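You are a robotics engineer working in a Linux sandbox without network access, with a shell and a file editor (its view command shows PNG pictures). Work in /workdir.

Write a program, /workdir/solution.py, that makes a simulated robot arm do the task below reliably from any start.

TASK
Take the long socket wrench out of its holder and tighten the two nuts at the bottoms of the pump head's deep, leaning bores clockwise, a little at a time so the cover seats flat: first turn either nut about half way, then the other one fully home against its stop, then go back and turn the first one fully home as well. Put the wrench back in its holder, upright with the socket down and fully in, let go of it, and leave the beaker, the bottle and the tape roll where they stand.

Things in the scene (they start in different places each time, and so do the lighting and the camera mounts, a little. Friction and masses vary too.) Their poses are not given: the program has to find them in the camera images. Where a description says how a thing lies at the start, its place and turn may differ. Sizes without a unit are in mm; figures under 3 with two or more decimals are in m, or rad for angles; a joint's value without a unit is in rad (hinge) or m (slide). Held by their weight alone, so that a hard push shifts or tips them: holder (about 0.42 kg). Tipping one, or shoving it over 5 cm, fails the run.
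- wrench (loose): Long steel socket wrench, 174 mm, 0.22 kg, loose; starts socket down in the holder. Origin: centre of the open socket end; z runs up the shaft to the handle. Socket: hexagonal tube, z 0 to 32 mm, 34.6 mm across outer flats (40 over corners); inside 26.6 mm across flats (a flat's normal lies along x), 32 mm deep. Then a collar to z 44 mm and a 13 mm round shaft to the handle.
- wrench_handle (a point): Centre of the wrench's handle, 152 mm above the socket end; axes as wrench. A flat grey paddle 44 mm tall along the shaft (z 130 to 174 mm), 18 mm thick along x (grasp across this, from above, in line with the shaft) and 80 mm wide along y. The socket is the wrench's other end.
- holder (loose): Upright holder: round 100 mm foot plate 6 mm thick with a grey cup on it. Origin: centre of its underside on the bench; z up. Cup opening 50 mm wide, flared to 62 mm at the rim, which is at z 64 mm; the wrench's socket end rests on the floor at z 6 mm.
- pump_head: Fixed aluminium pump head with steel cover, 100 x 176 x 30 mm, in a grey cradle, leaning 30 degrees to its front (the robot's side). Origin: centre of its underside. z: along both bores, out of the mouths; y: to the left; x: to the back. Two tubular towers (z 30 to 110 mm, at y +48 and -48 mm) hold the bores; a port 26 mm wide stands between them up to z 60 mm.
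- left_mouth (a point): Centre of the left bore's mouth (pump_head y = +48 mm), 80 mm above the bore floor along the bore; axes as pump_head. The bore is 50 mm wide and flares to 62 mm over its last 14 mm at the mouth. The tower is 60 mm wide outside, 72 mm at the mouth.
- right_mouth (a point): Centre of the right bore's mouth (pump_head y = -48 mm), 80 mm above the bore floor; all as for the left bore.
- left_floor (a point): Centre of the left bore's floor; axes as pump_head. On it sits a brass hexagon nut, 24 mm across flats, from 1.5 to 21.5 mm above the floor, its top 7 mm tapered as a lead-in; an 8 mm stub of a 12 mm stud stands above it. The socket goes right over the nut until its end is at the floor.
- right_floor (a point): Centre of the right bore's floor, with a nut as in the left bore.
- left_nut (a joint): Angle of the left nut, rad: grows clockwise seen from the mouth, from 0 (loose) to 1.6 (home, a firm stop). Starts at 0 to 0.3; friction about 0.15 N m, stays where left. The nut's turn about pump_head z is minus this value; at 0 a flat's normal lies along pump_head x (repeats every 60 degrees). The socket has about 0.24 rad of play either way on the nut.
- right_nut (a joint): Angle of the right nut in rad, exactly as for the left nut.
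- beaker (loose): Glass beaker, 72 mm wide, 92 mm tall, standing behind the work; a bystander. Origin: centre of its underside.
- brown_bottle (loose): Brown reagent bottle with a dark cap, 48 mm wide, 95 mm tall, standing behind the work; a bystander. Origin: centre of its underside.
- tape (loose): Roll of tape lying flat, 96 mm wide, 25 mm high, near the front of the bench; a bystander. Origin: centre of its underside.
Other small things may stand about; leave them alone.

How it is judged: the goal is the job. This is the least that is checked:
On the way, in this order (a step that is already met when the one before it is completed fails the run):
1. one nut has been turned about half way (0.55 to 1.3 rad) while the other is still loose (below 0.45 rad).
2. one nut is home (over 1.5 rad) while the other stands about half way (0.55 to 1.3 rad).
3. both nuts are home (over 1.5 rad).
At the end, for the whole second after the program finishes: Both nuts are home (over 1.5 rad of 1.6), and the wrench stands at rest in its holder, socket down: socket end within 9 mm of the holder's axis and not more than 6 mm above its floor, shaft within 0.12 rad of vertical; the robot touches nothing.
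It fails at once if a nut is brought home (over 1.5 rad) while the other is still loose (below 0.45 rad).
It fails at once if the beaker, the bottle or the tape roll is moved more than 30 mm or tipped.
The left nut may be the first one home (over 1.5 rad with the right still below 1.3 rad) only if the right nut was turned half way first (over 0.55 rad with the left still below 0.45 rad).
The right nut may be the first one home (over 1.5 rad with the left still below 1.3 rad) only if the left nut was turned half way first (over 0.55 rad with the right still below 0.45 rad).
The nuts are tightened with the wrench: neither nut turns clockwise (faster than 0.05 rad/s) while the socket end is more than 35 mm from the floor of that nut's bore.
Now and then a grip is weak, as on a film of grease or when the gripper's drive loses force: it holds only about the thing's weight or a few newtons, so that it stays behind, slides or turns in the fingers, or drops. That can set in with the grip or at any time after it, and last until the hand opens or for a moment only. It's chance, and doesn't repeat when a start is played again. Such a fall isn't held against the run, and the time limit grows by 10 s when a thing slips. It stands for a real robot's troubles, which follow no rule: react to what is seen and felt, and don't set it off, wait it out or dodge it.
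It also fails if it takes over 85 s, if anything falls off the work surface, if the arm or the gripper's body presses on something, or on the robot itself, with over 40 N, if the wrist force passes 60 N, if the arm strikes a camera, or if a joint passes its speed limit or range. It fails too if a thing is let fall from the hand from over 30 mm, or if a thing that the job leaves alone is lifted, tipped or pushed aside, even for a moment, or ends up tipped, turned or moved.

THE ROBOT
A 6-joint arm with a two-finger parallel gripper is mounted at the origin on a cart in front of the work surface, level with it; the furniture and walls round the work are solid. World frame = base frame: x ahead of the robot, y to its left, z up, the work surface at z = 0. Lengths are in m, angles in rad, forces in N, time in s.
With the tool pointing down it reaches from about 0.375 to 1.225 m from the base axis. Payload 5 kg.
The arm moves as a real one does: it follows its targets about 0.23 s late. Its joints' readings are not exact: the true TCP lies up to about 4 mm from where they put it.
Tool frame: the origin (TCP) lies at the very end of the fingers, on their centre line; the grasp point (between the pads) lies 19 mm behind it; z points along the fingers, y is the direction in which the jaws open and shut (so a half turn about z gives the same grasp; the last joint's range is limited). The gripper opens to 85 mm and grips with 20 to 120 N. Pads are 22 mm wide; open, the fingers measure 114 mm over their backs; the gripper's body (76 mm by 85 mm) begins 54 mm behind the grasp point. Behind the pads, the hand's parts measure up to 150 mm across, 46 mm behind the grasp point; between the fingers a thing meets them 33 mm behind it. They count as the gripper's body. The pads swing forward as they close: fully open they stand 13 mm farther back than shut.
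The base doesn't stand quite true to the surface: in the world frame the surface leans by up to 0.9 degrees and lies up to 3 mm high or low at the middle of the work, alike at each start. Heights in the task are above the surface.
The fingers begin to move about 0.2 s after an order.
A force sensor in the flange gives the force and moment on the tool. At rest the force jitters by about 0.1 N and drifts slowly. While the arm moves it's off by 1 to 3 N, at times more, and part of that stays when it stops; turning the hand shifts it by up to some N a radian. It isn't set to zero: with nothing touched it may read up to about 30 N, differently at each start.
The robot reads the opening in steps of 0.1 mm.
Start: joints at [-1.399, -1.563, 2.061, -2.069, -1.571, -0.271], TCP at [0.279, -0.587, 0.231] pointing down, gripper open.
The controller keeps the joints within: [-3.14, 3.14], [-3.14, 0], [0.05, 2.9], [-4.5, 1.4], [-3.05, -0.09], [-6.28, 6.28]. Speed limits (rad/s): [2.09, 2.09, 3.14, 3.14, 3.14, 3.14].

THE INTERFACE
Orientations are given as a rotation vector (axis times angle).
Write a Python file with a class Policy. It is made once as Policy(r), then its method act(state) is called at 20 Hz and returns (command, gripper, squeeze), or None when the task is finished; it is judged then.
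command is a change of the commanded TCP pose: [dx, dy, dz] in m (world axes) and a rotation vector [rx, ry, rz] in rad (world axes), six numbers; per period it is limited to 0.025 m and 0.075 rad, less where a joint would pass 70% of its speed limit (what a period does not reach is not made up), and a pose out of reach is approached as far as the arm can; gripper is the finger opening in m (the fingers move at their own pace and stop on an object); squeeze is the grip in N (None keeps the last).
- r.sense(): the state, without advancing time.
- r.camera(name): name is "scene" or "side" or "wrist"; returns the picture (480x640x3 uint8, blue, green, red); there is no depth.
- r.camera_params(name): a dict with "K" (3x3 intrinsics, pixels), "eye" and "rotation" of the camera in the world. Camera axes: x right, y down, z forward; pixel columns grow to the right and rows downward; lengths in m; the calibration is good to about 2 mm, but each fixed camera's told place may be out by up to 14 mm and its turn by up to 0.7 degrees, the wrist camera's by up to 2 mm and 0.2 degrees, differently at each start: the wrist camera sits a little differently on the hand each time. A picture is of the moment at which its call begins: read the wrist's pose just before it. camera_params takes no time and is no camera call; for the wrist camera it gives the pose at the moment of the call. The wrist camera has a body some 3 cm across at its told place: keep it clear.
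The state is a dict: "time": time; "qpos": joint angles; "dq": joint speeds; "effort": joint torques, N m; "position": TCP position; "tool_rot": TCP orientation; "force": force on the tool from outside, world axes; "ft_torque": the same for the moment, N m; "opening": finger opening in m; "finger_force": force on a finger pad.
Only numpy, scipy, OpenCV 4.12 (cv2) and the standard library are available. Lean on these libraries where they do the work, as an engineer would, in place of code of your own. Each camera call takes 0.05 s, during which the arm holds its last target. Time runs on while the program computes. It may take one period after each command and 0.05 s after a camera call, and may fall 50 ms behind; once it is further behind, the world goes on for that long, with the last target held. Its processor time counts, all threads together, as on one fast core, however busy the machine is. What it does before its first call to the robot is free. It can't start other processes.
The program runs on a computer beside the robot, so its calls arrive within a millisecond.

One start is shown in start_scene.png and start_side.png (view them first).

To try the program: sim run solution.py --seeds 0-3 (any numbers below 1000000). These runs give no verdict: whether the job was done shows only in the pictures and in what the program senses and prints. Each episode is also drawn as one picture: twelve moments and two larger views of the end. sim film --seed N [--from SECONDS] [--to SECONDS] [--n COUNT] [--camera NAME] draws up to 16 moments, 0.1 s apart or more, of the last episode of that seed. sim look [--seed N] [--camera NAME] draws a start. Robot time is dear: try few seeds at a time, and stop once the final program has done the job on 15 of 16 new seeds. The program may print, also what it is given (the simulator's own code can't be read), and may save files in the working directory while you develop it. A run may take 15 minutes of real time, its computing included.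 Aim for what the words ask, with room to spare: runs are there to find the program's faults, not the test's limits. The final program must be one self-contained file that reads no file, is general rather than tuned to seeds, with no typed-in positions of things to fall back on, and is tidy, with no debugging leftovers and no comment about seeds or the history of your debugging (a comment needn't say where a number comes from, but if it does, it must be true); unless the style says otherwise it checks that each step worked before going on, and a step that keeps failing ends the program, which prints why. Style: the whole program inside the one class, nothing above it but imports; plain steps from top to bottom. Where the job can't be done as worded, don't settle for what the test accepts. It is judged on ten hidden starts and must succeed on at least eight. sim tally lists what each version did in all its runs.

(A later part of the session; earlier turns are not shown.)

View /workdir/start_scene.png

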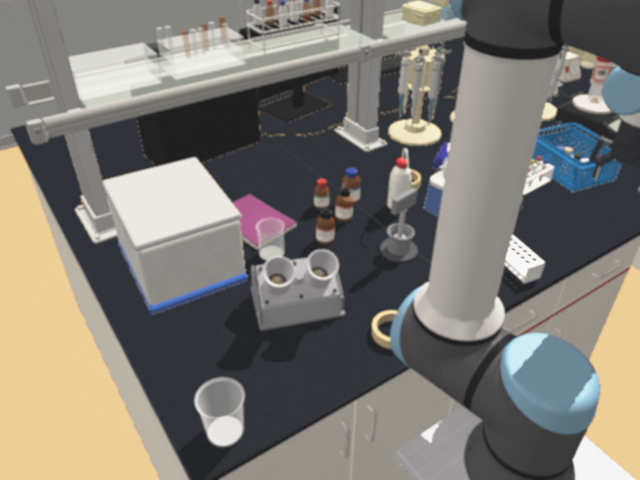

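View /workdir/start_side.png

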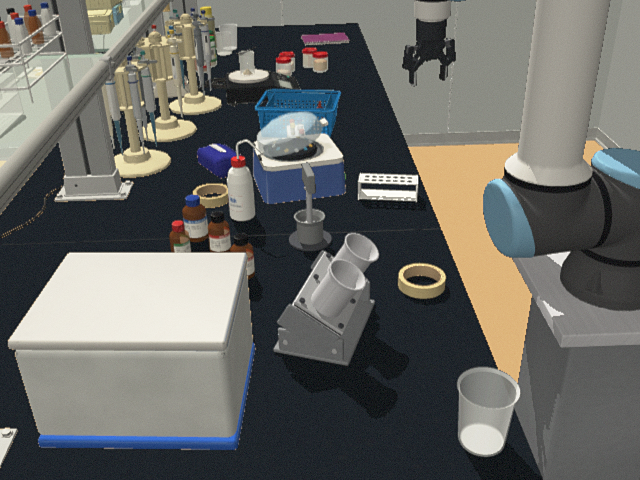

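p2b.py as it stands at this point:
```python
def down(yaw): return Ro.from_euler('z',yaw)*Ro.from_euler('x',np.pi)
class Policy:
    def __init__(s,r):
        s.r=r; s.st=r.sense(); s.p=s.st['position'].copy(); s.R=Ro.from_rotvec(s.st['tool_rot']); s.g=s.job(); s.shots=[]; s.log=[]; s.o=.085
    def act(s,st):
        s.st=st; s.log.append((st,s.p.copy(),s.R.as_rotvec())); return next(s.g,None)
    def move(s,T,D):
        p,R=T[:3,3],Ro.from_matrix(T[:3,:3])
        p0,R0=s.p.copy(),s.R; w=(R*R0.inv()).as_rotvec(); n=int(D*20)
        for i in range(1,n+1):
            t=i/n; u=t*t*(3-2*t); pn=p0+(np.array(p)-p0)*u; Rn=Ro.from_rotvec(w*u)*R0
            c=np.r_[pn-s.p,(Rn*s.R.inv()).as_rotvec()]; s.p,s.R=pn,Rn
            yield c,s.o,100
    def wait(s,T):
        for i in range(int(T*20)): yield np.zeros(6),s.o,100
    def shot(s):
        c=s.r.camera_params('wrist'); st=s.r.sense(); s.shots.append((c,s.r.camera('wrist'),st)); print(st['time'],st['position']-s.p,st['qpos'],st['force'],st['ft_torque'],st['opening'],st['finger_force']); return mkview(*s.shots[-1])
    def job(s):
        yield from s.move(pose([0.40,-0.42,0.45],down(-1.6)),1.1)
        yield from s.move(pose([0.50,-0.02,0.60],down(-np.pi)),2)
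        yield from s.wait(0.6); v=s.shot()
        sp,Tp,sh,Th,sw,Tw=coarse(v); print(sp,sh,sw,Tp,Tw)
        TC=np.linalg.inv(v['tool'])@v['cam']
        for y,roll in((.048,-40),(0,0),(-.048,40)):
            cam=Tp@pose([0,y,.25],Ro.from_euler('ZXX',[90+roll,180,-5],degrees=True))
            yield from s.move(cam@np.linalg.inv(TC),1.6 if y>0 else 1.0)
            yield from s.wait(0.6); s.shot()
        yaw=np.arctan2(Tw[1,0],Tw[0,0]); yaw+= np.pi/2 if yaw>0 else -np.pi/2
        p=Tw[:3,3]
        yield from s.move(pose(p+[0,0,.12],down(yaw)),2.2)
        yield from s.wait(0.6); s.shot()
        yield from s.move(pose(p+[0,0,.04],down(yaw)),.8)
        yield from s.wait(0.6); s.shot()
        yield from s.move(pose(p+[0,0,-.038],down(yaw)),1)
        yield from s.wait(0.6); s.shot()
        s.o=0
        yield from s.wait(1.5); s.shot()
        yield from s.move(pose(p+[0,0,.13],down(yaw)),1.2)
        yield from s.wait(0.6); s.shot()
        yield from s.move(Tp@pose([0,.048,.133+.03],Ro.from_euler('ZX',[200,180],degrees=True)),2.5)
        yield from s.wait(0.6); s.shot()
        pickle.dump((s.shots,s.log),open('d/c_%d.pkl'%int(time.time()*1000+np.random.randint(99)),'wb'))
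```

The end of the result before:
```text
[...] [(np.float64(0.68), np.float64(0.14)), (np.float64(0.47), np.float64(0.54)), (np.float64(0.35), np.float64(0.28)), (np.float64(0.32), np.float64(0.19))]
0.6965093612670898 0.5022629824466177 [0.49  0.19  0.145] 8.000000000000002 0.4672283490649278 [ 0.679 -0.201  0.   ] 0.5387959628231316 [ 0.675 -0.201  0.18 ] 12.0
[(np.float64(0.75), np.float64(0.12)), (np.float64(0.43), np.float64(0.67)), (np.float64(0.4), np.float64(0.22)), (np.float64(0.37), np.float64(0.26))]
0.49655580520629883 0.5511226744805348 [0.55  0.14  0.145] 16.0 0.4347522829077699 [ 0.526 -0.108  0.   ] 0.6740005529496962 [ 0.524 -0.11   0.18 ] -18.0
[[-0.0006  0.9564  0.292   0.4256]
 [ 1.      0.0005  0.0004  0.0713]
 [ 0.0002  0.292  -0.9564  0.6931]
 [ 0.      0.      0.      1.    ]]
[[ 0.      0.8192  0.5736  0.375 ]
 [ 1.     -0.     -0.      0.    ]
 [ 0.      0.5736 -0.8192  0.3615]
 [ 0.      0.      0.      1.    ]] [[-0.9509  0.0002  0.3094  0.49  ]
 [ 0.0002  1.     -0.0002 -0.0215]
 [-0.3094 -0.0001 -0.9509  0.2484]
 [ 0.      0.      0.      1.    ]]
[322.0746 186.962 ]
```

```bash
cd /workdir; sed -i "s/'ZXX',\[90+roll,180,-5\]/'ZX',[90+roll,175]/" p2b.py; (sed '/^if __name__/,$d' v.py; cat p2b.py) > p2.py; sim run p2.py --seeds 3,5; python3 -c "
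import cv2,numpy as np,glob,pickle
for k,f in enumerate(sorted(glob.glob('d/c_*'))):
  I=[s[1] for s in pickle.load(open(f,'rb'))[0]][1:]
  cv2.imwrite(f'm{k}.png',np.vstack([np.hstack(I[0:3]),np.hstack(I[3:6]),np.hstack(I[6:9])]))"
```

View /workdir/m0.png

View /workdir/m1.png

```text
seed 3: ran (23.62 s, 0.52 s of it while the program computed)
  peaks (forces smoothed over 0.04 s; joint_speed as a share of its limit): {'wrist_N': 3.86, 'joint_speed': 0.69}
  printed:
    3.7 [-0.     -0.0001 -0.    ] [-0.3954 -1.9143  1.6815 -1.338  -1.5708  2.7458] [ 3.7494 -3.2301 -0.0491] [-0.0349 -0.0469  0.0199] 0.084985 0.0
    [(np.float64(0.51), np.float64(0.65)), (np.float64(0.3), np.float64(0.2)), (np.float64(0.26), np.float64(0.16)), (np.float64(0.18), np.float64(0.28))]
    0.6176251486605837 0.5105712717994936 0.6454711457407488 [[ 0.866 -0.    -0.5    0.475]
     [ 0.     1.    -0.    -0.205]
     [ 0.5    0.     0.866  0.145]
     [ 0.     0.     0.     1.   ]] [[ 0.9986 -0.0523  0.      0.515 ]
     [ 0.0523  0.9986  0.      0.202 ]
     [ 0.      0.      1.      0.18  ]
     [ 0.      0.      0.      1.    ]]
    6.4667 [0.     0.0001 0.0001] [-1.0398 -2.0046  2.4385 -2.0724 -1.1915  2.7774] [ 3.0768 -2.7966  0.1335] [-0.3107  0.6831 -0.0208] 0.084985 0.0
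    8.1167 [-0.  0. -0.] [-0.9511 -1.9559  2.4038 -2.2055 -1.3162  2.2153] [ 3.8985 -3.1343  0.2959] [-0.0434  0.5828  0.0101] 0.084985 0.0
    9.7667 [-0.  0. -0.] [-0.9346 -1.9694  2.4535 -2.3837 -1.366   1.5793] [ 4.8235 -1.9454  1.1414] [0.2434 0.6637 0.0376] 0.084985 0.0
    12.6167 [-0.0001 -0.0006 -0.0001] [ 0.053  -1.7909  2.1289 -1.9089 -1.5715  4.7098] [ 1.9062 -2.2169  0.0804] [-0.0258 -0.0237 -0.0204] 0.084985 0.0
    14.0667 [-0.0001 -0.0005  0.    ] [ 0.0531 -1.7257  2.2316 -2.0767 -1.5714  4.7105] [ 1.5835 -1.812   0.5459] [-0.0247 -0.0167 -0.0175] 0.084985 0.0
    15.7167 [-0.0001 -0.0005  0.    ] [ 0.0531 -1.6322  2.3164 -2.2551 -1.5714  4.7105] [ 2.1046 -2.3332  0.2596] [-0.0279 -0.0182 -0.0242] 0.084985 0.0
    17.2667 [ 0.0001 -0.0005  0.0001] [ 0.0531 -1.6321  2.3162 -2.2554 -1.5714  4.7105] [ 1.9698 -2.2285  2.1171] [-0.0137 -0.1148 -0.0174] 0.016905 97.82261967658997
    19.1167 [-0.0002 -0.0005 -0.0004] [ 0.0531 -1.7968  2.1154 -1.889  -1.5714  4.7105] [ 1.8285 -1.9318 -2.3114] [-0.0223 -0.0235 -0.0251] 0.016905 97.41395831108093
    22.2667 [-0.0001 -0.0004 -0.0003] [-1.1982 -2.3806  2.5415 -1.9383 -1.0861  1.6434] [ 4.335  -2.2167 -1.3869] [-0.0296  1.3304  0.0135] 0.016905 97.47931480407715
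seed 5: ran (23.57 s, 0.47 s of it while the program computed)
  peaks (forces smoothed over 0.04 s; joint_speed as a share of its limit): {'wrist_N': 11.62, 'joint_speed': 0.54}
  printed:
    3.7 [-0.     -0.0001 -0.    ] [-0.3954 -1.9143  1.6815 -1.338  -1.5708  2.7458] [  6.7956 -15.29    -2.5165] [-0.872  -0.3473 -0.1338] 0.084985 0.0
    [(np.float64(0.77), np.float64(0.14)), (np.float64(0.47), np.float64(0.68)), (np.float64(0.32), np.float64(0.35)), (np.float64(0.3), np.float64(0.26))]
    0.540247524297886 0.4724355742582144 0.676850337748103 [[ 0.8576 -0.1392 -0.4951  0.49  ]
     [ 0.1205  0.9903 -0.0696  0.195 ]
     [ 0.5     0.      0.866   0.145 ]
     [ 0.      0.      0.      1.    ]] [[ 0.9781 -0.2079  0.      0.676 ]
     [ 0.2079  0.9781  0.     -0.203 ]
     [ 0.      0.      1.      0.18  ]
     [ 0.      0.      0.      1.    ]]
    6.4167 [ 0.     -0.0001  0.0001] [-0.0896 -2.0279  2.5086 -2.3759 -1.3597  3.6098] [  3.8097 -17.9743  -2.0869] [-1.4479  0.5007 -0.3373] 0.084985 0.0
    8.0667 [-0.  0. -0.] [-0.0361 -1.9633  2.4359 -2.3533 -1.5168  2.9752] [  4.3632 -14.8884  -1.6796] [-0.8059  0.4947 -0.555 ] 0.084985 0.0
    9.7167 [-0.  0. -0.] [ 0.0202 -1.9481  2.4524 -2.4502 -1.6616  2.3431] [  3.4367 -11.7064  -1.8733] [-0.3002  0.7357 -0.6667] 0.084985 0.0
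    12.5667 [-0.      0.0001 -0.    ] [-0.5407 -1.5212  1.8853 -1.935  -1.5709  3.9617] [  3.4953 -17.9254  -2.2341] [-1.0364 -0.2736  0.598 ] 0.084985 0.0
    14.0167 [-0.      0.      0.0001] [-0.5408 -1.462   1.9751 -2.0839 -1.5708  3.9621] [  4.0407 -18.2381  -1.858 ] [-1.0639 -0.2881  0.6236] 0.084985 0.0
    15.6667 [-0.      0.      0.0001] [-0.5408 -1.3839  2.0466 -2.2335 -1.5708  3.9621] [  3.8626 -18.2929  -2.0473] [-1.0496 -0.2884  0.6162] 0.084985 0.0
    17.2167 [ 0.0001 -0.      0.0001] [-0.5408 -1.3839  2.0465 -2.2337 -1.5708  3.9621] [  3.8073 -17.92    -0.6764] [-1.0211 -0.3292  0.6202] 0.016905 97.97757983207703
    19.0667 [-0.0001  0.0001 -0.0004] [-0.5408 -1.5269  1.8731 -1.9166 -1.5708  3.9621] [  3.6694 -18.0799  -4.8707] [-1.0507 -0.2974  0.6219] 0.016905 97.84948468208313
    22.2167 [-0.0001 -0.0001 -0.0004] [ 0.1356 -2.1807  2.5505 -2.4634 -1.5689  2.7894] [  3.0796 -14.2386  -4.2363] [-0.7053  1.4734 -0.8301] 0.016905 98.58229637145996
seed 3 drawn, picture: /workdir/pics/film_9_3.png
seed 5 drawn, picture: /workdir/pics/film_9_5.png
2 run
```

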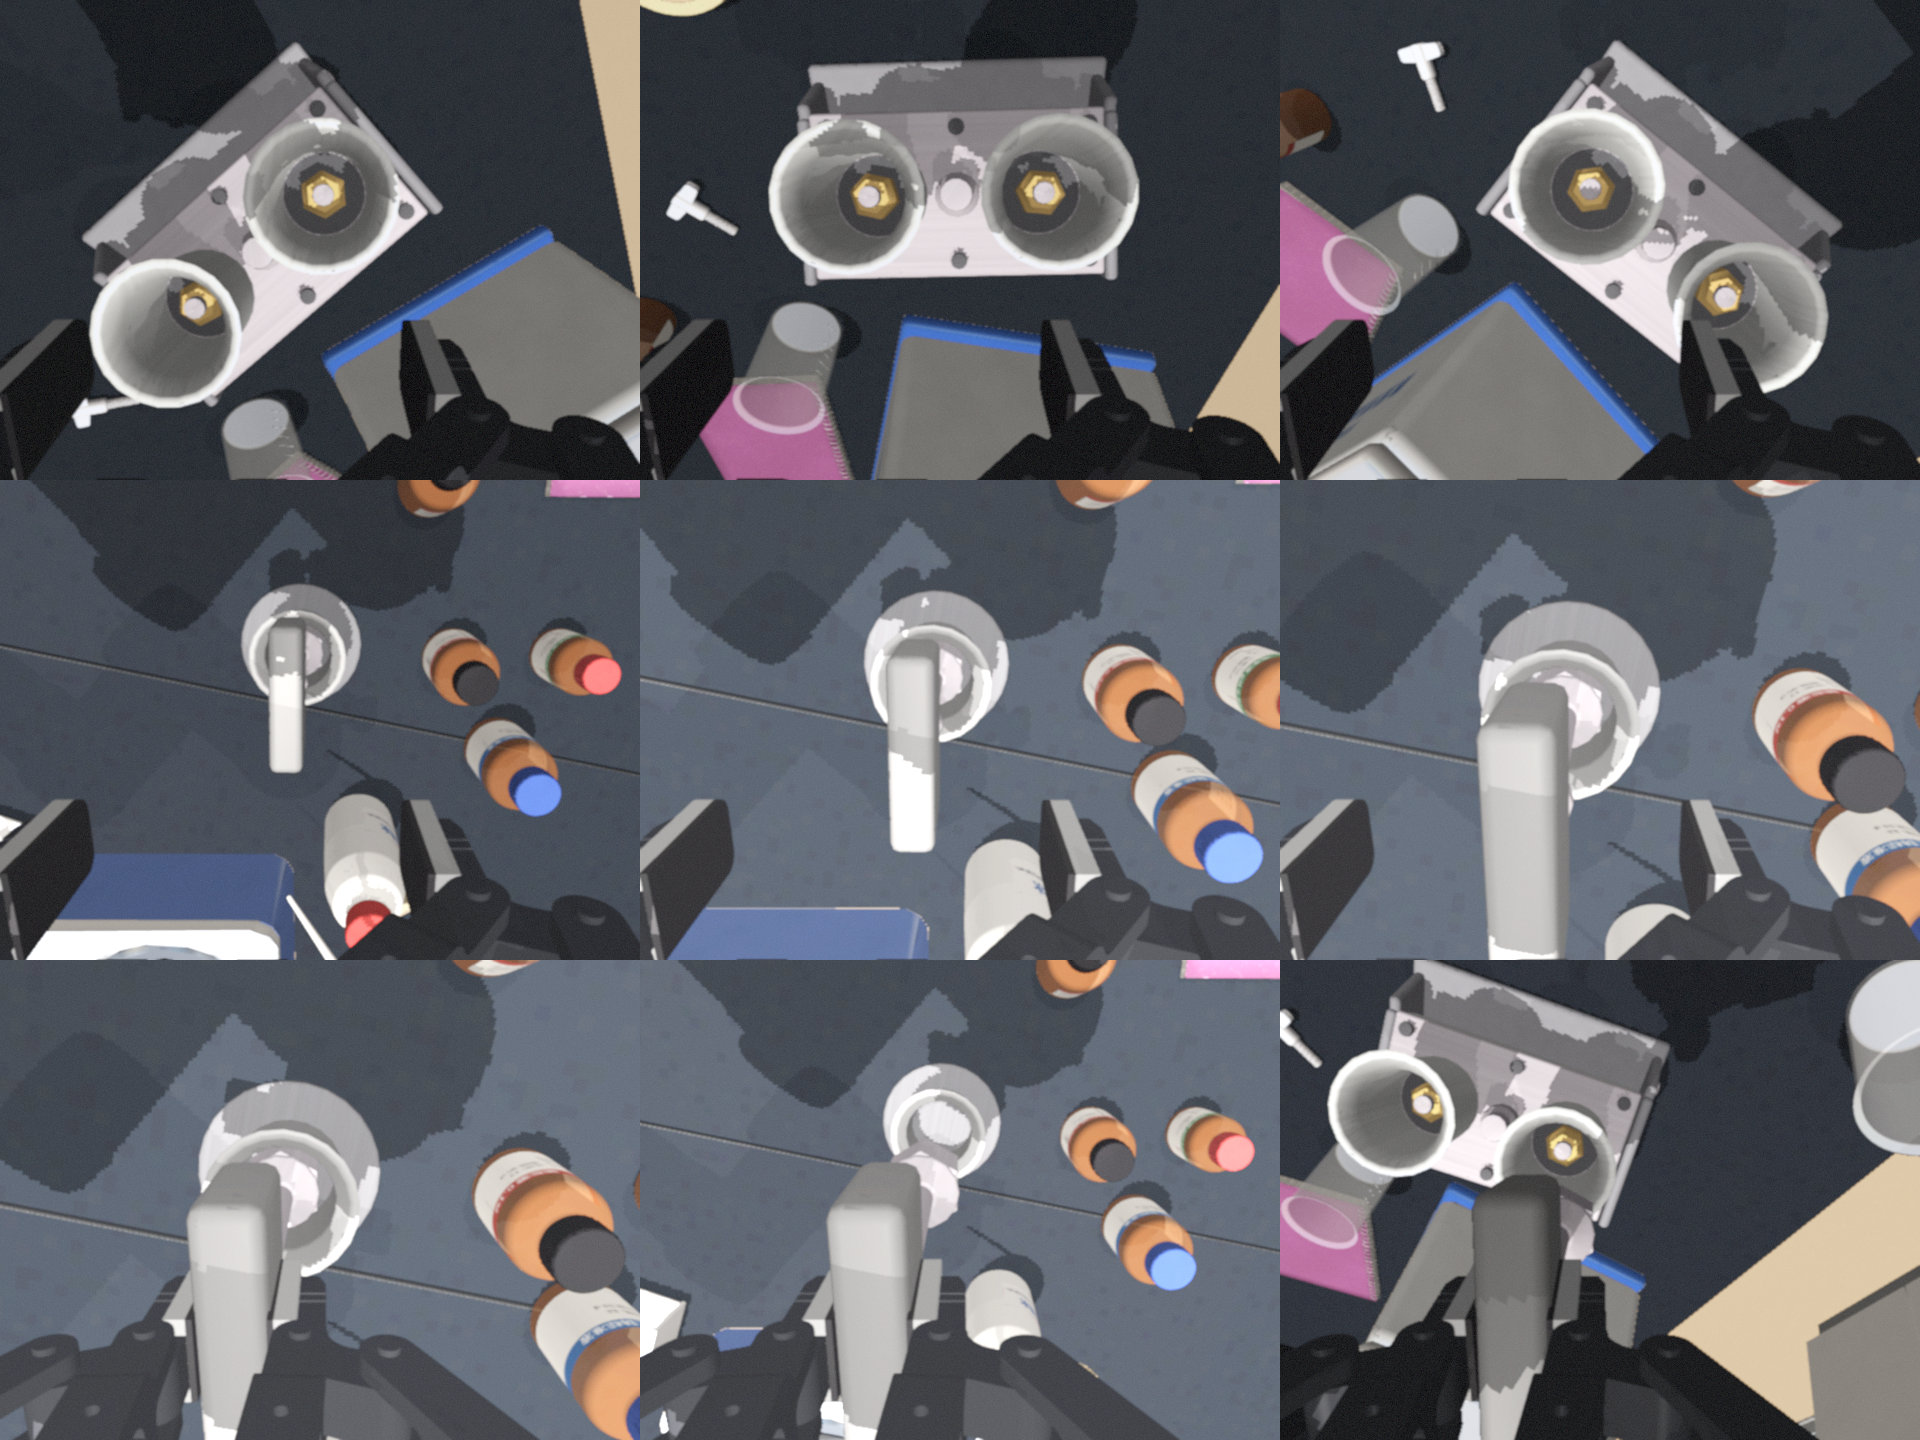

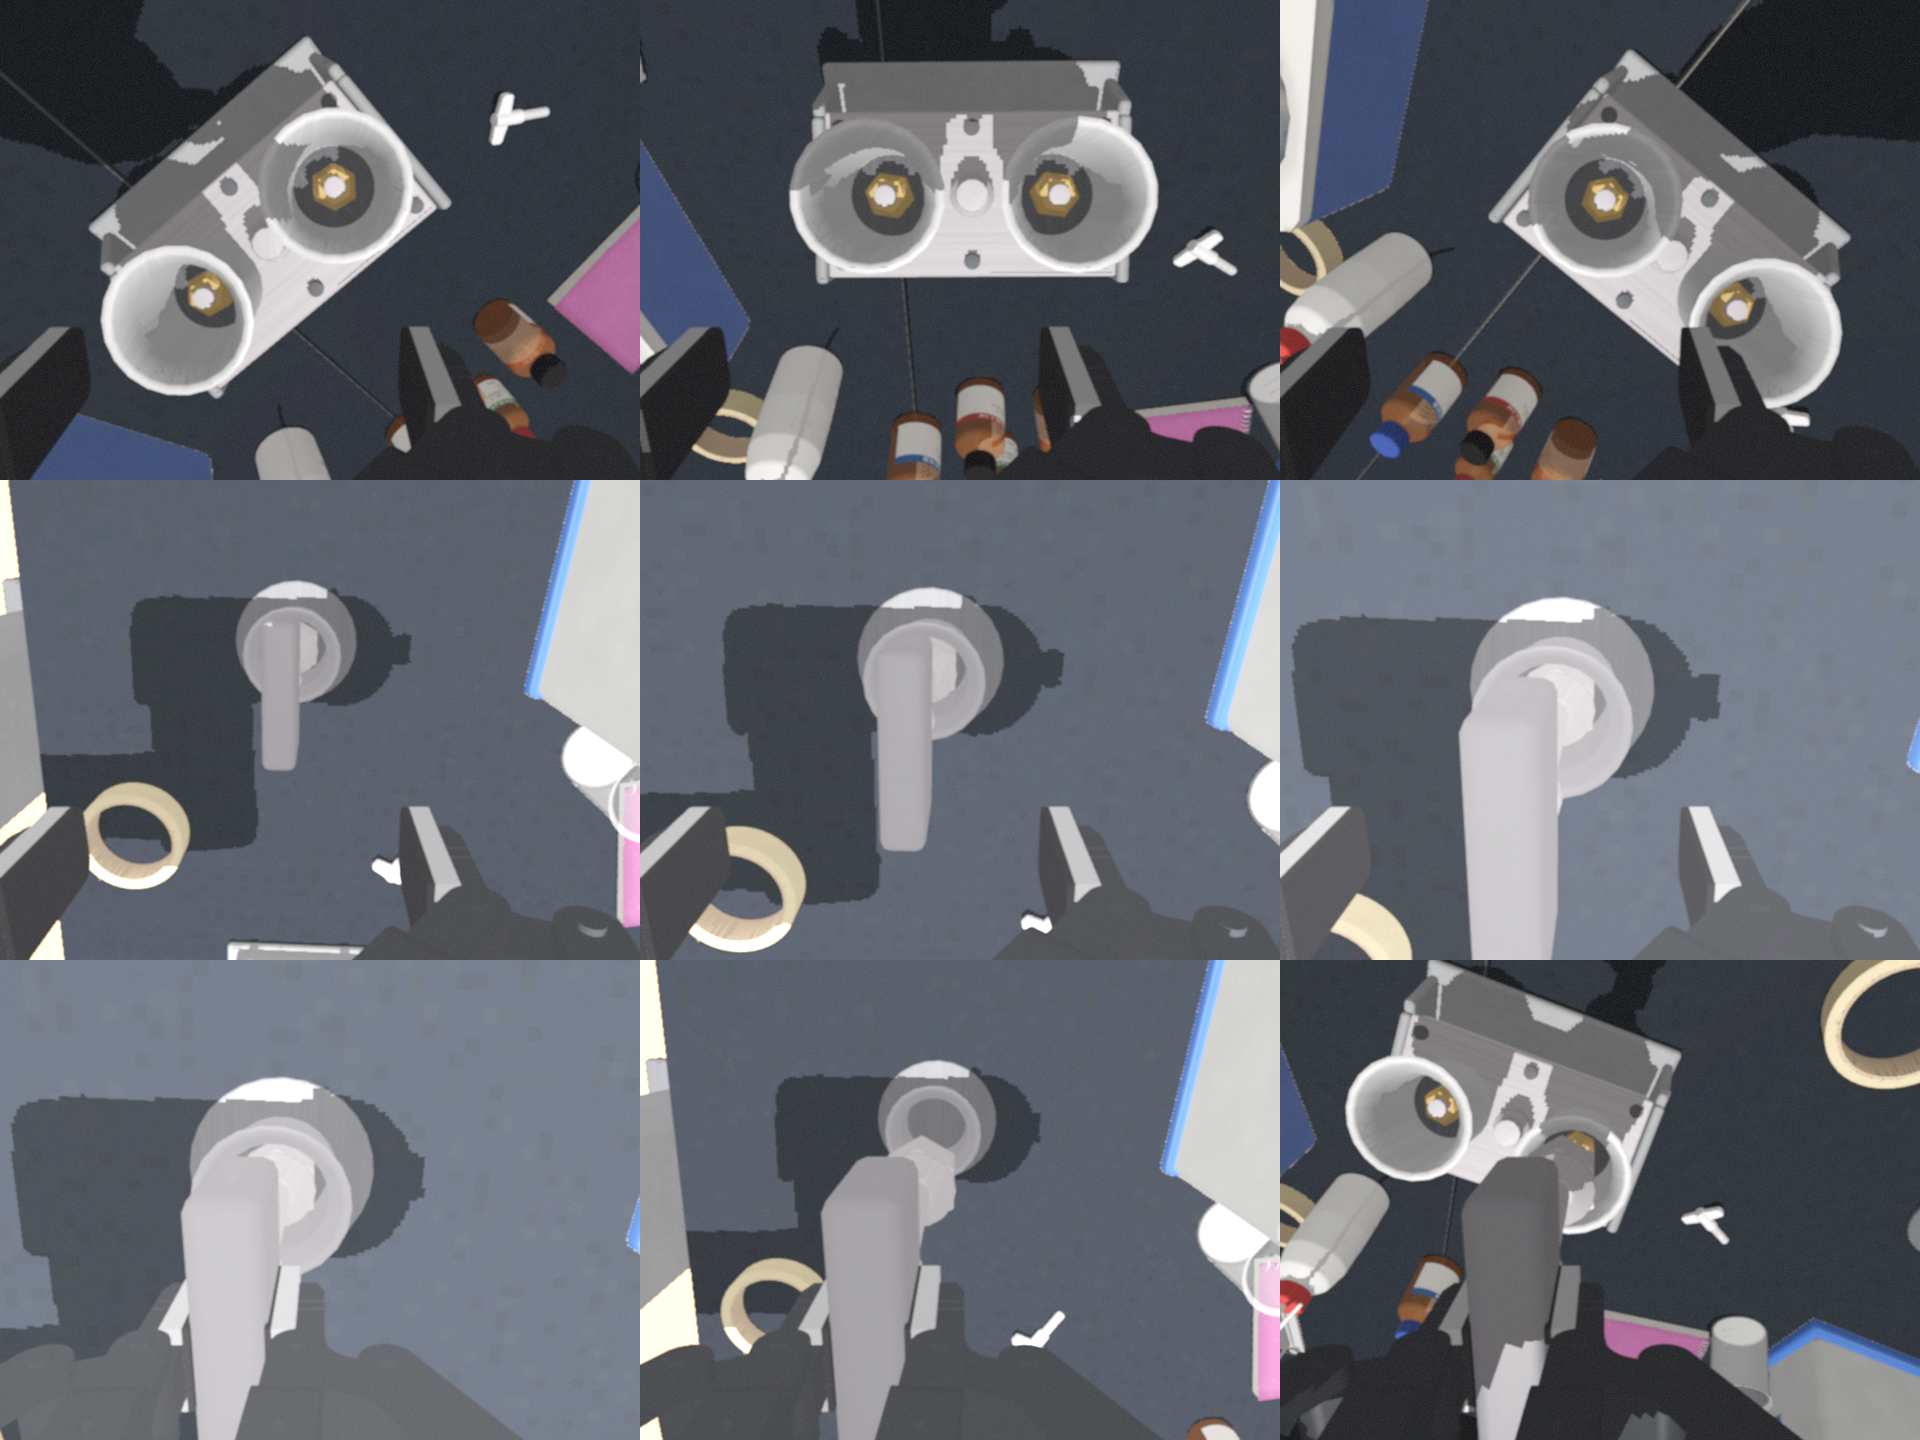

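```bash
cd /workdir; python3 -c "
import cv2,numpy as np,glob,pickle
np.set_printoptions(precision=3,suppress=True,linewidth=200)
f=sorted(glob.glob('d/c_*'))[0]
for st,p,R in pickle.load(open(f,'rb'))[1]:
  if st['time']>15.5: print('%.2f'%st['time'],st['position'],p,st['force'],st['ft_torque'],'%.4f %.1f'%(st['opening'],st['finger_force']))
"; sim film --seed 5 --from 19.5 --to 22.3 --n 12 --camera side
```

```text
15.52 [ 0.676 -0.203  0.142] [ 0.676 -0.203  0.142] [  3.37  -18.135  -2.301] [-1.054 -0.29   0.61 ] 0.0850 0.0
15.57 [ 0.676 -0.203  0.142] [ 0.676 -0.203  0.142] [  3.778 -18.053  -2.163] [-1.044 -0.285  0.621] 0.0850 0.0
15.62 [ 0.676 -0.203  0.142] [ 0.676 -0.203  0.142] [  3.725 -17.672  -2.473] [-1.045 -0.288  0.614] 0.0850 0.0
15.67 [ 0.676 -0.203  0.142] [ 0.676 -0.203  0.142] [  3.863 -18.293  -2.047] [-1.05  -0.288  0.616] 0.0850 0.0
15.77 [ 0.676 -0.203  0.142] [ 0.676 -0.203  0.142] [  3.696 -18.229  -1.913] [-1.052 -0.29   0.621] 0.0850 0.0
15.82 [ 0.676 -0.203  0.142] [ 0.676 -0.203  0.142] [  3.834 -18.218  -1.988] [-1.043 -0.281  0.619] 0.0850 0.0
15.87 [ 0.676 -0.203  0.142] [ 0.676 -0.203  0.142] [  3.763 -18.126  -2.027] [-1.048 -0.281  0.611] 0.0850 0.0
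15.92 [ 0.676 -0.203  0.142] [ 0.676 -0.203  0.142] [  3.559 -18.242  -2.201] [-1.051 -0.284  0.612] 0.0850 0.0
15.97 [ 0.676 -0.203  0.142] [ 0.676 -0.203  0.142] [  3.742 -18.408  -2.186] [-1.049 -0.284  0.613] 0.0795 0.0
16.02 [ 0.676 -0.203  0.142] [ 0.676 -0.203  0.142] [  3.952 -18.2    -2.169] [-1.044 -0.278  0.614] 0.0728 0.0
16.07 [ 0.676 -0.203  0.142] [ 0.676 -0.203  0.142] [  3.561 -18.073  -1.963] [-1.049 -0.283  0.612] 0.0658 0.0
16.12 [ 0.676 -0.203  0.142] [ 0.676 -0.203  0.142] [  3.592 -18.127  -2.08 ] [-1.045 -0.283  0.612] 0.0585 0.0
16.17 [ 0.676 -0.203  0.142] [ 0.676 -0.203  0.142] [  3.71  -18.214  -1.984] [-1.053 -0.283  0.615] 0.0512 0.0
16.22 [ 0.676 -0.203  0.142] [ 0.676 -0.203  0.142] [  3.804 -18.136  -2.229] [-1.05  -0.279  0.615] 0.0435 0.0
16.27 [ 0.676 -0.203  0.142] [ 0.676 -0.203  0.142] [  3.725 -18.138  -2.15 ] [-1.052 -0.279  0.614] 0.0357 0.0
16.32 [ 0.676 -0.203  0.142] [ 0.676 -0.203  0.142] [  3.602 -18.343  -2.155] [-1.046 -0.282  0.617] 0.0277 0.0
16.37 [ 0.676 -0.203  0.142] [ 0.676 -0.203  0.142] [  3.846 -17.704  -1.995] [-1.006 -0.298  0.616] 0.0197 0.0
16.42 [ 0.676 -0.203  0.142] [ 0.676 -0.203  0.142] [  3.757 -17.832  -0.156] [-0.936 -0.331  0.614] 0.0169 97.9
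16.47 [ 0.676 -0.203  0.142] [ 0.676 -0.203  0.142] [  3.873 -18.062  -1.063] [-1.035 -0.331  0.625] 0.0169 98.0
16.52 [ 0.676 -0.203  0.142] [ 0.676 -0.203  0.142] [  3.922 -18.036  -0.672] [-1.022 -0.333  0.62 ] 0.0169 98.0
16.57 [ 0.676 -0.203  0.142] [ 0.676 -0.203  0.142] [  3.944 -17.713  -0.835] [-1.024 -0.334  0.623] 0.0169 98.0
16.62 [ 0.676 -0.203  0.142] [ 0.676 -0.203  0.142] [  3.642 -17.928  -0.806] [-1.014 -0.333  0.611] 0.0169 98.0
16.67 [ 0.676 -0.203  0.142] [ 0.676 -0.203  0.142] [  3.815 -17.935  -0.798] [-1.019 -0.335  0.623] 0.0169 98.0
16.72 [ 0.676 -0.203  0.142] [ 0.676 -0.203  0.142] [  3.736 -17.892  -0.744] [-1.021 -0.331  0.623] 0.0169 98.0
16.77 [ 0.676 -0.203  0.142] [ 0.676 -0.203  0.142] [  3.866 -18.1    -0.57 ] [-1.018 -0.334  0.62 ] 0.0169 98.0
16.82 [ 0.676 -0.203  0.142] [ 0.676 -0.203  0.142] [  3.851 -17.921  -0.851] [-1.023 -0.331  0.621] 0.0169 98.0
16.87 [ 0.676 -0.203  0.142] [ 0.676 -0.203  0.142] [  3.743 -18.133  -0.679] [-1.028 -0.33   0.62 ] 0.0169 98.0
16.92 [ 0.676 -0.203  0.142] [ 0.676 -0.203  0.142] [  3.661 -17.908  -0.801] [-1.022 -0.33   0.618] 0.0169 98.0
16.97 [ 0.676 -0.203  0.142] [ 0.676 -0.203  0.142] [  3.966 -17.912  -0.624] [-1.023 -0.338  0.618] 0.0169 98.0
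17.02 [ 0.676 -0.203  0.142] [ 0.676 -0.203  0.142] [  3.681 -17.815  -0.724] [-1.022 -0.331  0.614] 0.0169 98.0
17.07 [ 0.676 -0.203  0.142] [ 0.676 -0.203  0.142] [  3.807 -17.892  -0.622] [-1.025 -0.329  0.616] 0.0169 98.0
17.12 [ 0.676 -0.203  0.142] [ 0.676 -0.203  0.142] [  3.792 -18.048  -0.776] [-1.021 -0.326  0.623] 0.0169 98.0
17.17 [ 0.676 -0.203  0.142] [ 0.676 -0.203  0.142] [  3.956 -18.048  -0.693] [-1.027 -0.33   0.617] 0.0169 98.0
17.22 [ 0.676 -0.203  0.142] [ 0.676 -0.203  0.142] [  3.807 -17.92   -0.676] [-1.021 -0.329  0.62 ] 0.0169 98.0
17.32 [ 0.676 -0.203  0.142] [ 0.676 -0.203  0.143] [  3.808 -17.947  -0.776] [-1.023 -0.335  0.62 ] 0.0169 98.0
17.37 [ 0.676 -0.203  0.142] [ 0.676 -0.203  0.145] [  4.249 -18.268  -2.402] [-1.077 -0.507  0.624] 0.0169 97.9
17.42 [ 0.676 -0.203  0.142] [ 0.676 -0.203  0.149] [  3.434 -18.126  -4.992] [-1.032 -0.28   0.622] 0.0169 97.8
17.47 [ 0.676 -0.203  0.143] [ 0.676 -0.203  0.154] [  3.582 -18.19   -5.877] [-1.035 -0.299  0.624] 0.0169 97.8
17.52 [ 0.676 -0.203  0.145] [ 0.676 -0.203  0.161] [  4.033 -18.402  -5.265] [-1.034 -0.312  0.626] 0.0169 97.8
17.57 [ 0.676 -0.203  0.147] [ 0.676 -0.203  0.168] [  3.117 -18.491  -5.725] [-1.031 -0.311  0.623] 0.0169 97.8
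17.62 [ 0.676 -0.203  0.151] [ 0.676 -0.203  0.177] [  3.011 -18.257  -5.751] [-1.019 -0.291  0.615] 0.0169 97.8
17.67 [ 0.676 -0.203  0.156] [ 0.676 -0.203  0.186] [  2.976 -18.404  -6.349] [-1.032 -0.289  0.611] 0.0169 97.8
17.72 [ 0.676 -0.203  0.161] [ 0.676 -0.203  0.195] [  4.165 -18.407  -6.495] [-1.041 -0.31   0.627] 0.0169 97.8
17.77 [ 0.676 -0.203  0.168] [ 0.676 -0.203  0.205] [  3.857 -17.061  -7.377] [-1.036 -0.309  0.621] 0.0169 97.8
17.82 [ 0.676 -0.203  0.176] [ 0.676 -0.203  0.216] [  2.89  -17.77   -6.423] [-1.023 -0.283  0.609] 0.0169 97.8
17.87 [ 0.676 -0.203  0.184] [ 0.676 -0.203  0.226] [  3.609 -19.697  -7.016] [-1.031 -0.305  0.619] 0.0169 97.8
17.92 [ 0.676 -0.203  0.193] [ 0.676 -0.203  0.236] [  4.686 -19.021  -6.132] [-1.02  -0.304  0.613] 0.0169 97.8
17.97 [ 0.676 -0.203  0.203] [ 0.676 -0.203  0.247] [  3.542 -18.38   -6.53 ] [-1.031 -0.309  0.617] 0.0169 97.8
18.02 [ 0.676 -0.203  0.212] [ 0.676 -0.203  0.257] [  4.417 -17.551  -3.874] [-1.045 -0.301  0.617] 0.0169 97.8
18.07 [ 0.676 -0.203  0.222] [ 0.676 -0.203  0.266] [  4.922 -18.161  -4.674] [-1.037 -0.322  0.624] 0.0169 97.8
18.12 [ 0.676 -0.203  0.232] [ 0.676 -0.203  0.275] [  4.409 -17.654  -4.59 ] [-1.03  -0.301  0.612] 0.0169 97.8
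18.17 [ 0.676 -0.203  0.242] [ 0.676 -0.203  0.284] [  3.562 -18.394  -3.872] [-1.025 -0.29   0.602] 0.0169 97.8
18.22 [ 0.676 -0.203  0.252] [ 0.676 -0.203  0.291] [  2.596 -18.971  -4.751] [-1.047 -0.286  0.619] 0.0169 97.9
18.27 [ 0.676 -0.203  0.261] [ 0.676 -0.203  0.298] [  2.803 -17.425  -5.118] [-1.027 -0.291  0.61 ] 0.0169 97.9
18.32 [ 0.676 -0.203  0.27 ] [ 0.676 -0.203  0.303] [  2.139 -17.608  -4.418] [-1.036 -0.299  0.612] 0.0169 97.9
18.37 [ 0.676 -0.203  0.278] [ 0.676 -0.203  0.307] [  2.733 -17.767  -3.807] [-1.029 -0.3    0.616] 0.0169 97.9
18.42 [ 0.676 -0.203  0.286] [ 0.676 -0.203  0.309] [  4.379 -18.063  -3.963] [-1.025 -0.308  0.615] 0.0169 97.9
18.47 [ 0.676 -0.203  0.292] [ 0.676 -0.203  0.31 ] [  5.065 -18.304  -4.423] [-1.02  -0.303  0.61 ] 0.0169 97.9
18.52 [ 0.676 -0.203  0.297] [ 0.676 -0.203  0.31 ] [  4.524 -19.323  -4.811] [-1.037 -0.296  0.615] 0.0169 97.9
18.57 [ 0.676 -0.203  0.301] [ 0.676 -0.203  0.31 ] [  4.822 -17.782  -4.628] [-1.024 -0.289  0.612] 0.0169 97.9
18.62 [ 0.676 -0.203  0.304] [ 0.676 -0.203  0.31 ] [  3.493 -17.836  -3.745] [-1.031 -0.28   0.605] 0.0169 97.9
18.67 [ 0.676 -0.203  0.306] [ 0.676 -0.203  0.31 ] [  3.646 -18.349  -5.22 ] [-1.035 -0.282  0.607] 0.0169 97.9
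18.72 [ 0.676 -0.203  0.307] [ 0.676 -0.203  0.31 ] [  3.748 -18.026  -4.714] [-1.029 -0.301  0.619] 0.0169 97.9
18.77 [ 0.676 -0.203  0.308] [ 0.676 -0.203  0.31 ] [  3.961 -18.232  -4.629] [-1.031 -0.308  0.627] 0.0169 97.9
18.82 [ 0.676 -0.203  0.309] [ 0.676 -0.203  0.31 ] [  3.879 -18.02   -5.172] [-1.043 -0.302  0.623] 0.0169 97.8
18.87 [ 0.676 -0.203  0.309] [ 0.676 -0.203  0.31 ] [  3.84  -18.131  -5.041] [-1.041 -0.302  0.622] 0.0169 97.8
18.92 [ 0.676 -0.203  0.309] [ 0.676 -0.203  0.31 ] [  3.834 -18.163  -4.971] [-1.035 -0.302  0.618] 0.0169 97.9
18.97 [ 0.676 -0.203  0.309] [ 0.676 -0.203  0.31 ] [  3.812 -17.966  -5.031] [-1.041 -0.293  0.62 ] 0.0169 97.8
19.02 [ 0.676 -0.203  0.31 ] [ 0.676 -0.203  0.31 ] [  3.896 -17.899  -5.009] [-1.044 -0.292  0.625] 0.0169 97.8
19.07 [ 0.676 -0.203  0.31 ] [ 0.676 -0.203  0.31 ] [  3.669 -18.08   -4.871] [-1.051 -0.297  0.622] 0.0169 97.8
19.17 [ 0.676 -0.203  0.31 ] [ 0.676 -0.202  0.31 ] [  3.633 -18.293  -5.008] [-1.045 -0.299  0.615] 0.0169 97.8
19.22 [ 0.676 -0.203  0.31 ] [ 0.675 -0.201  0.31 ] [  4.013 -18.179  -4.916] [-1.052 -0.303  0.613] 0.0169 97.8
19.27 [ 0.676 -0.203  0.31 ] [ 0.673 -0.198  0.31 ] [  4.173 -18.553  -4.825] [-1.08  -0.312  0.617] 0.0169 97.8
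19.32 [ 0.675 -0.202  0.31 ] [ 0.671 -0.195  0.31 ] [  4.126 -18.928  -4.929] [-1.105 -0.341  0.618] 0.0169 97.9
19.37 [ 0.675 -0.201  0.31 ] [ 0.668 -0.191  0.309] [  4.741 -18.211  -4.742] [-1.105 -0.366  0.622] 0.0169 97.8
19.42 [ 0.674 -0.199  0.309] [ 0.665 -0.186  0.309] [  4.235 -19.386  -4.144] [-1.143 -0.357  0.623] 0.0169 97.8
19.47 [ 0.672 -0.197  0.309] [ 0.661 -0.18   0.309] [  4.144 -18.08   -4.94 ] [-1.149 -0.364  0.619] 0.0169 97.8
19.52 [ 0.67  -0.194  0.309] [ 0.657 -0.173  0.308] [  4.55  -18.697  -5.911] [-1.139 -0.346  0.609] 0.0169 97.7
19.57 [ 0.668 -0.19   0.309] [ 0.653 -0.166  0.308] [  4.821 -18.212  -4.732] [-1.103 -0.317  0.589] 0.0169 97.6
19.62 [ 0.665 -0.185  0.309] [ 0.648 -0.158  0.308] [  4.532 -16.809  -4.761] [-1.098 -0.316  0.576] 0.0169 97.6
19.67 [ 0.661 -0.179  0.309] [ 0.642 -0.149  0.307] [  4.214 -16.671  -6.066] [-1.065 -0.292  0.559] 0.0169 97.5
19.72 [ 0.657 -0.173  0.308] [ 0.636 -0.14   0.307] [  3.98  -17.099  -5.111] [-1.035 -0.266  0.54 ] 0.0169 97.5
19.77 [ 0.653 -0.166  0.308] [ 0.63  -0.13   0.306] [  5.343 -16.694  -5.675] [-0.993 -0.242  0.511] 0.0169 97.4
19.82 [ 0.648 -0.158  0.308] [ 0.624 -0.12   0.305] [  5.498 -17.389  -4.825] [-0.976 -0.214  0.493] 0.0169 97.4
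19.87 [ 0.643 -0.15   0.307] [ 0.617 -0.109  0.305] [  4.405 -17.342  -3.102] [-0.946 -0.164  0.46 ] 0.0169 97.4
19.92 [ 0.637 -0.141  0.307] [ 0.61  -0.098  0.304] [  5.924 -18.719  -5.028] [-0.922 -0.141  0.444] 0.0169 97.4
19.97 [ 0.632 -0.132  0.306] [ 0.603 -0.087  0.304] [  4.836 -18.248  -5.012] [-0.867 -0.098  0.397] 0.0169 97.4
20.02 [ 0.625 -0.122  0.306] [ 0.595 -0.075  0.303] [  4.834 -18.707  -3.513] [-0.841 -0.052  0.37 ] 0.0169 97.4
20.07 [ 0.619 -0.111  0.305] [ 0.588 -0.063  0.302] [  3.125 -18.714  -4.384] [-0.789  0.007  0.323] 0.0169 97.4
20.12 [ 0.612 -0.1    0.305] [ 0.58  -0.05   0.302] [  3.126 -19.291  -3.936] [-0.768  0.041  0.293] 0.0169 97.4
20.17 [ 0.605 -0.089  0.304] [ 0.572 -0.038  0.301] [  5.08  -18.766  -5.248] [-0.739  0.096  0.245] 0.0169 97.4
20.22 [ 0.598 -0.077  0.304] [ 0.564 -0.025  0.3  ] [  4.666 -17.539  -4.907] [-0.69   0.151  0.198] 0.0169 97.4
20.27 [ 0.59  -0.065  0.303] [ 0.556 -0.012  0.3  ] [  4.951 -17.514  -4.37 ] [-0.681  0.207  0.162] 0.0169 97.4
20.32 [ 0.583 -0.053  0.302] [0.548 0.001 0.299] [  4.859 -16.914  -4.661] [-0.627  0.263  0.112] 0.0169 97.4
20.37 [ 0.575 -0.041  0.302] [0.539 0.014 0.298] [  5.464 -16.759  -3.698] [-0.604  0.323  0.071] 0.0169 97.4
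20.42 [ 0.567 -0.028  0.301] [0.531 0.027 0.297] [  4.876 -16.38   -6.064] [-0.572  0.395  0.018] 0.0169 97.4
20.47 [ 0.559 -0.015  0.3  ] [0.523 0.04  0.297] [  4.436 -15.213  -3.445] [-0.551  0.446 -0.033] 0.0169 97.4
20.52 [ 0.551 -0.002  0.3  ] [0.515 0.053 0.296] [  5.349 -14.586  -3.858] [-0.519  0.503 -0.067] 0.0169 97.4
20.57 [0.543 0.011 0.299] [0.507 0.066 0.295] [  4.542 -15.704  -2.245] [-0.499  0.569 -0.124] 0.0169 97.4
20.62 [0.535 0.023 0.298] [0.499 0.078 0.295] [  4.383 -15.27   -4.991] [-0.5    0.653 -0.188] 0.0169 97.4
20.67 [0.527 0.036 0.297] [0.491 0.091 0.294] [  3.406 -17.642  -4.822] [-0.486  0.699 -0.223] 0.0169 97.4
20.72 [0.519 0.049 0.297] [0.483 0.103 0.293] [  3.565 -18.328  -5.421] [-0.496  0.765 -0.283] 0.0169 97.4
20.77 [0.511 0.062 0.296] [0.476 0.115 0.293] [  4.285 -16.509  -6.881] [-0.453  0.838 -0.321] 0.0169 97.4
20.82 [0.503 0.074 0.295] [0.469 0.126 0.292] [  2.657 -17.365  -7.182] [-0.462  0.88  -0.364] 0.0169 97.4
20.87 [0.495 0.087 0.294] [0.462 0.137 0.291] [  5.624 -14.854  -2.605] [-0.45   0.946 -0.406] 0.0169 97.4
20.92 [0.487 0.099 0.294] [0.455 0.148 0.291] [  4.012 -15.857  -3.01 ] [-0.447  1.021 -0.454] 0.0169 97.4
20.97 [0.48  0.111 0.293] [0.448 0.158 0.29 ] [  5.57  -15.74   -4.035] [-1.43   0.476 -0.881] 0.0169 97.8
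21.02 [0.473 0.122 0.293] [0.442 0.168 0.29 ] [  9.583 -23.415   0.239] [-3.67  -2.247 -1.822] 0.0169 98.3
21.07 [0.466 0.133 0.293] [0.436 0.177 0.289] [  9.955 -26.21    0.594] [-4.19  -2.334 -2.169] 0.0169 99.2
21.12 [0.46  0.143 0.292] [0.431 0.186 0.289] [ 15.735 -17.276   3.638] [-2.233 -3.896 -1.321] 0.0169 98.6
21.17 [0.453 0.154 0.291] [0.426 0.194 0.288] [  4.018 -15.386  -2.709] [-0.407  1.622 -0.571] 0.0169 98.7
21.22 [0.446 0.164 0.29 ] [0.421 0.201 0.288] [  4.94  -14.678  -3.303] [-0.495  1.347 -0.631] 0.0169 98.7
21.27 [0.44  0.173 0.289] [0.417 0.208 0.287] [  4.024 -13.04   -2.348] [-0.513  1.349 -0.662] 0.0169 98.7
21.32 [0.435 0.182 0.289] [0.413 0.214 0.287] [  6.441 -12.316  -2.627] [-0.53   1.375 -0.687] 0.0169 98.7
21.37 [0.43  0.19  0.288] [0.41  0.219 0.287] [  5.159 -12.118  -2.58 ] [-0.544  1.386 -0.696] 0.0169 98.6
21.42 [0.425 0.197 0.288] [0.408 0.223 0.287] [  3.589 -13.623  -3.108] [-0.563  1.428 -0.71 ] 0.0169 98.6
21.47 [0.42  0.204 0.287] [0.405 0.227 0.286] [  3.437 -14.65   -4.378] [-0.583  1.436 -0.737] 0.0169 98.6
21.52 [0.417 0.21  0.287] [0.404 0.229 0.286] [  2.745 -14.27   -4.408] [-0.581  1.478 -0.754] 0.0169 98.6
21.57 [0.413 0.215 0.287] [0.403 0.231 0.286] [  1.524 -12.858  -2.855] [-0.601  1.492 -0.758] 0.0169 98.6
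21.62 [0.41  0.219 0.286] [0.403 0.231 0.286] [  1.599 -13.74   -3.476] [-0.611  1.492 -0.757] 0.0169 98.6
21.67 [0.408 0.223 0.286] [0.403 0.231 0.286] [  2.179 -13.634  -3.986] [-0.605  1.515 -0.76 ] 0.0169 98.6
21.72 [0.406 0.225 0.286] [0.403 0.231 0.286] [  2.204 -14.026  -4.171] [-0.624  1.527 -0.77 ] 0.0169 98.6
21.77 [0.405 0.227 0.286] [0.403 0.231 0.286] [  2.666 -14.428  -3.269] [-0.645  1.509 -0.781] 0.0169 98.6
21.82 [0.404 0.229 0.286] [0.403 0.231 0.286] [  3.409 -13.773  -3.978] [-0.667  1.502 -0.8  ] 0.0169 98.6
21.87 [0.404 0.23  0.286] [0.403 0.231 0.286] [  3.258 -13.942  -4.362] [-0.674  1.492 -0.811] 0.0169 98.6
21.92 [0.403 0.23  0.286] [0.403 0.231 0.286] [  2.886 -13.988  -4.087] [-0.685  1.491 -0.805] 0.0169 98.6
21.97 [0.403 0.23  0.286] [0.403 0.231 0.286] [  2.882 -14.478  -4.142] [-0.7    1.468 -0.828] 0.0169 98.6
22.02 [0.403 0.231 0.286] [0.403 0.231 0.286] [  3.119 -14.369  -3.979] [-0.709  1.48  -0.833] 0.0169 98.6
22.07 [0.403 0.231 0.286] [0.403 0.231 0.286] [  2.931 -14.325  -4.218] [-0.712  1.468 -0.833] 0.0169 98.6
22.12 [0.403 0.231 0.286] [0.403 0.231 0.286] [  2.973 -14.181  -4.1  ] [-0.707  1.472 -0.83 ] 0.0169 98.6
22.17 [0.402 0.231 0.286] [0.403 0.231 0.286] [  3.092 -14.147  -4.269] [-0.705  1.467 -0.826] 0.0169 98.6
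22.22 [0.402 0.231 0.286] [0.403 0.231 0.286] [  3.08  -14.239  -4.236] [-0.705  1.473 -0.83 ] 0.0169 98.6
picture: /workdir/pics/part_0_5.png
```

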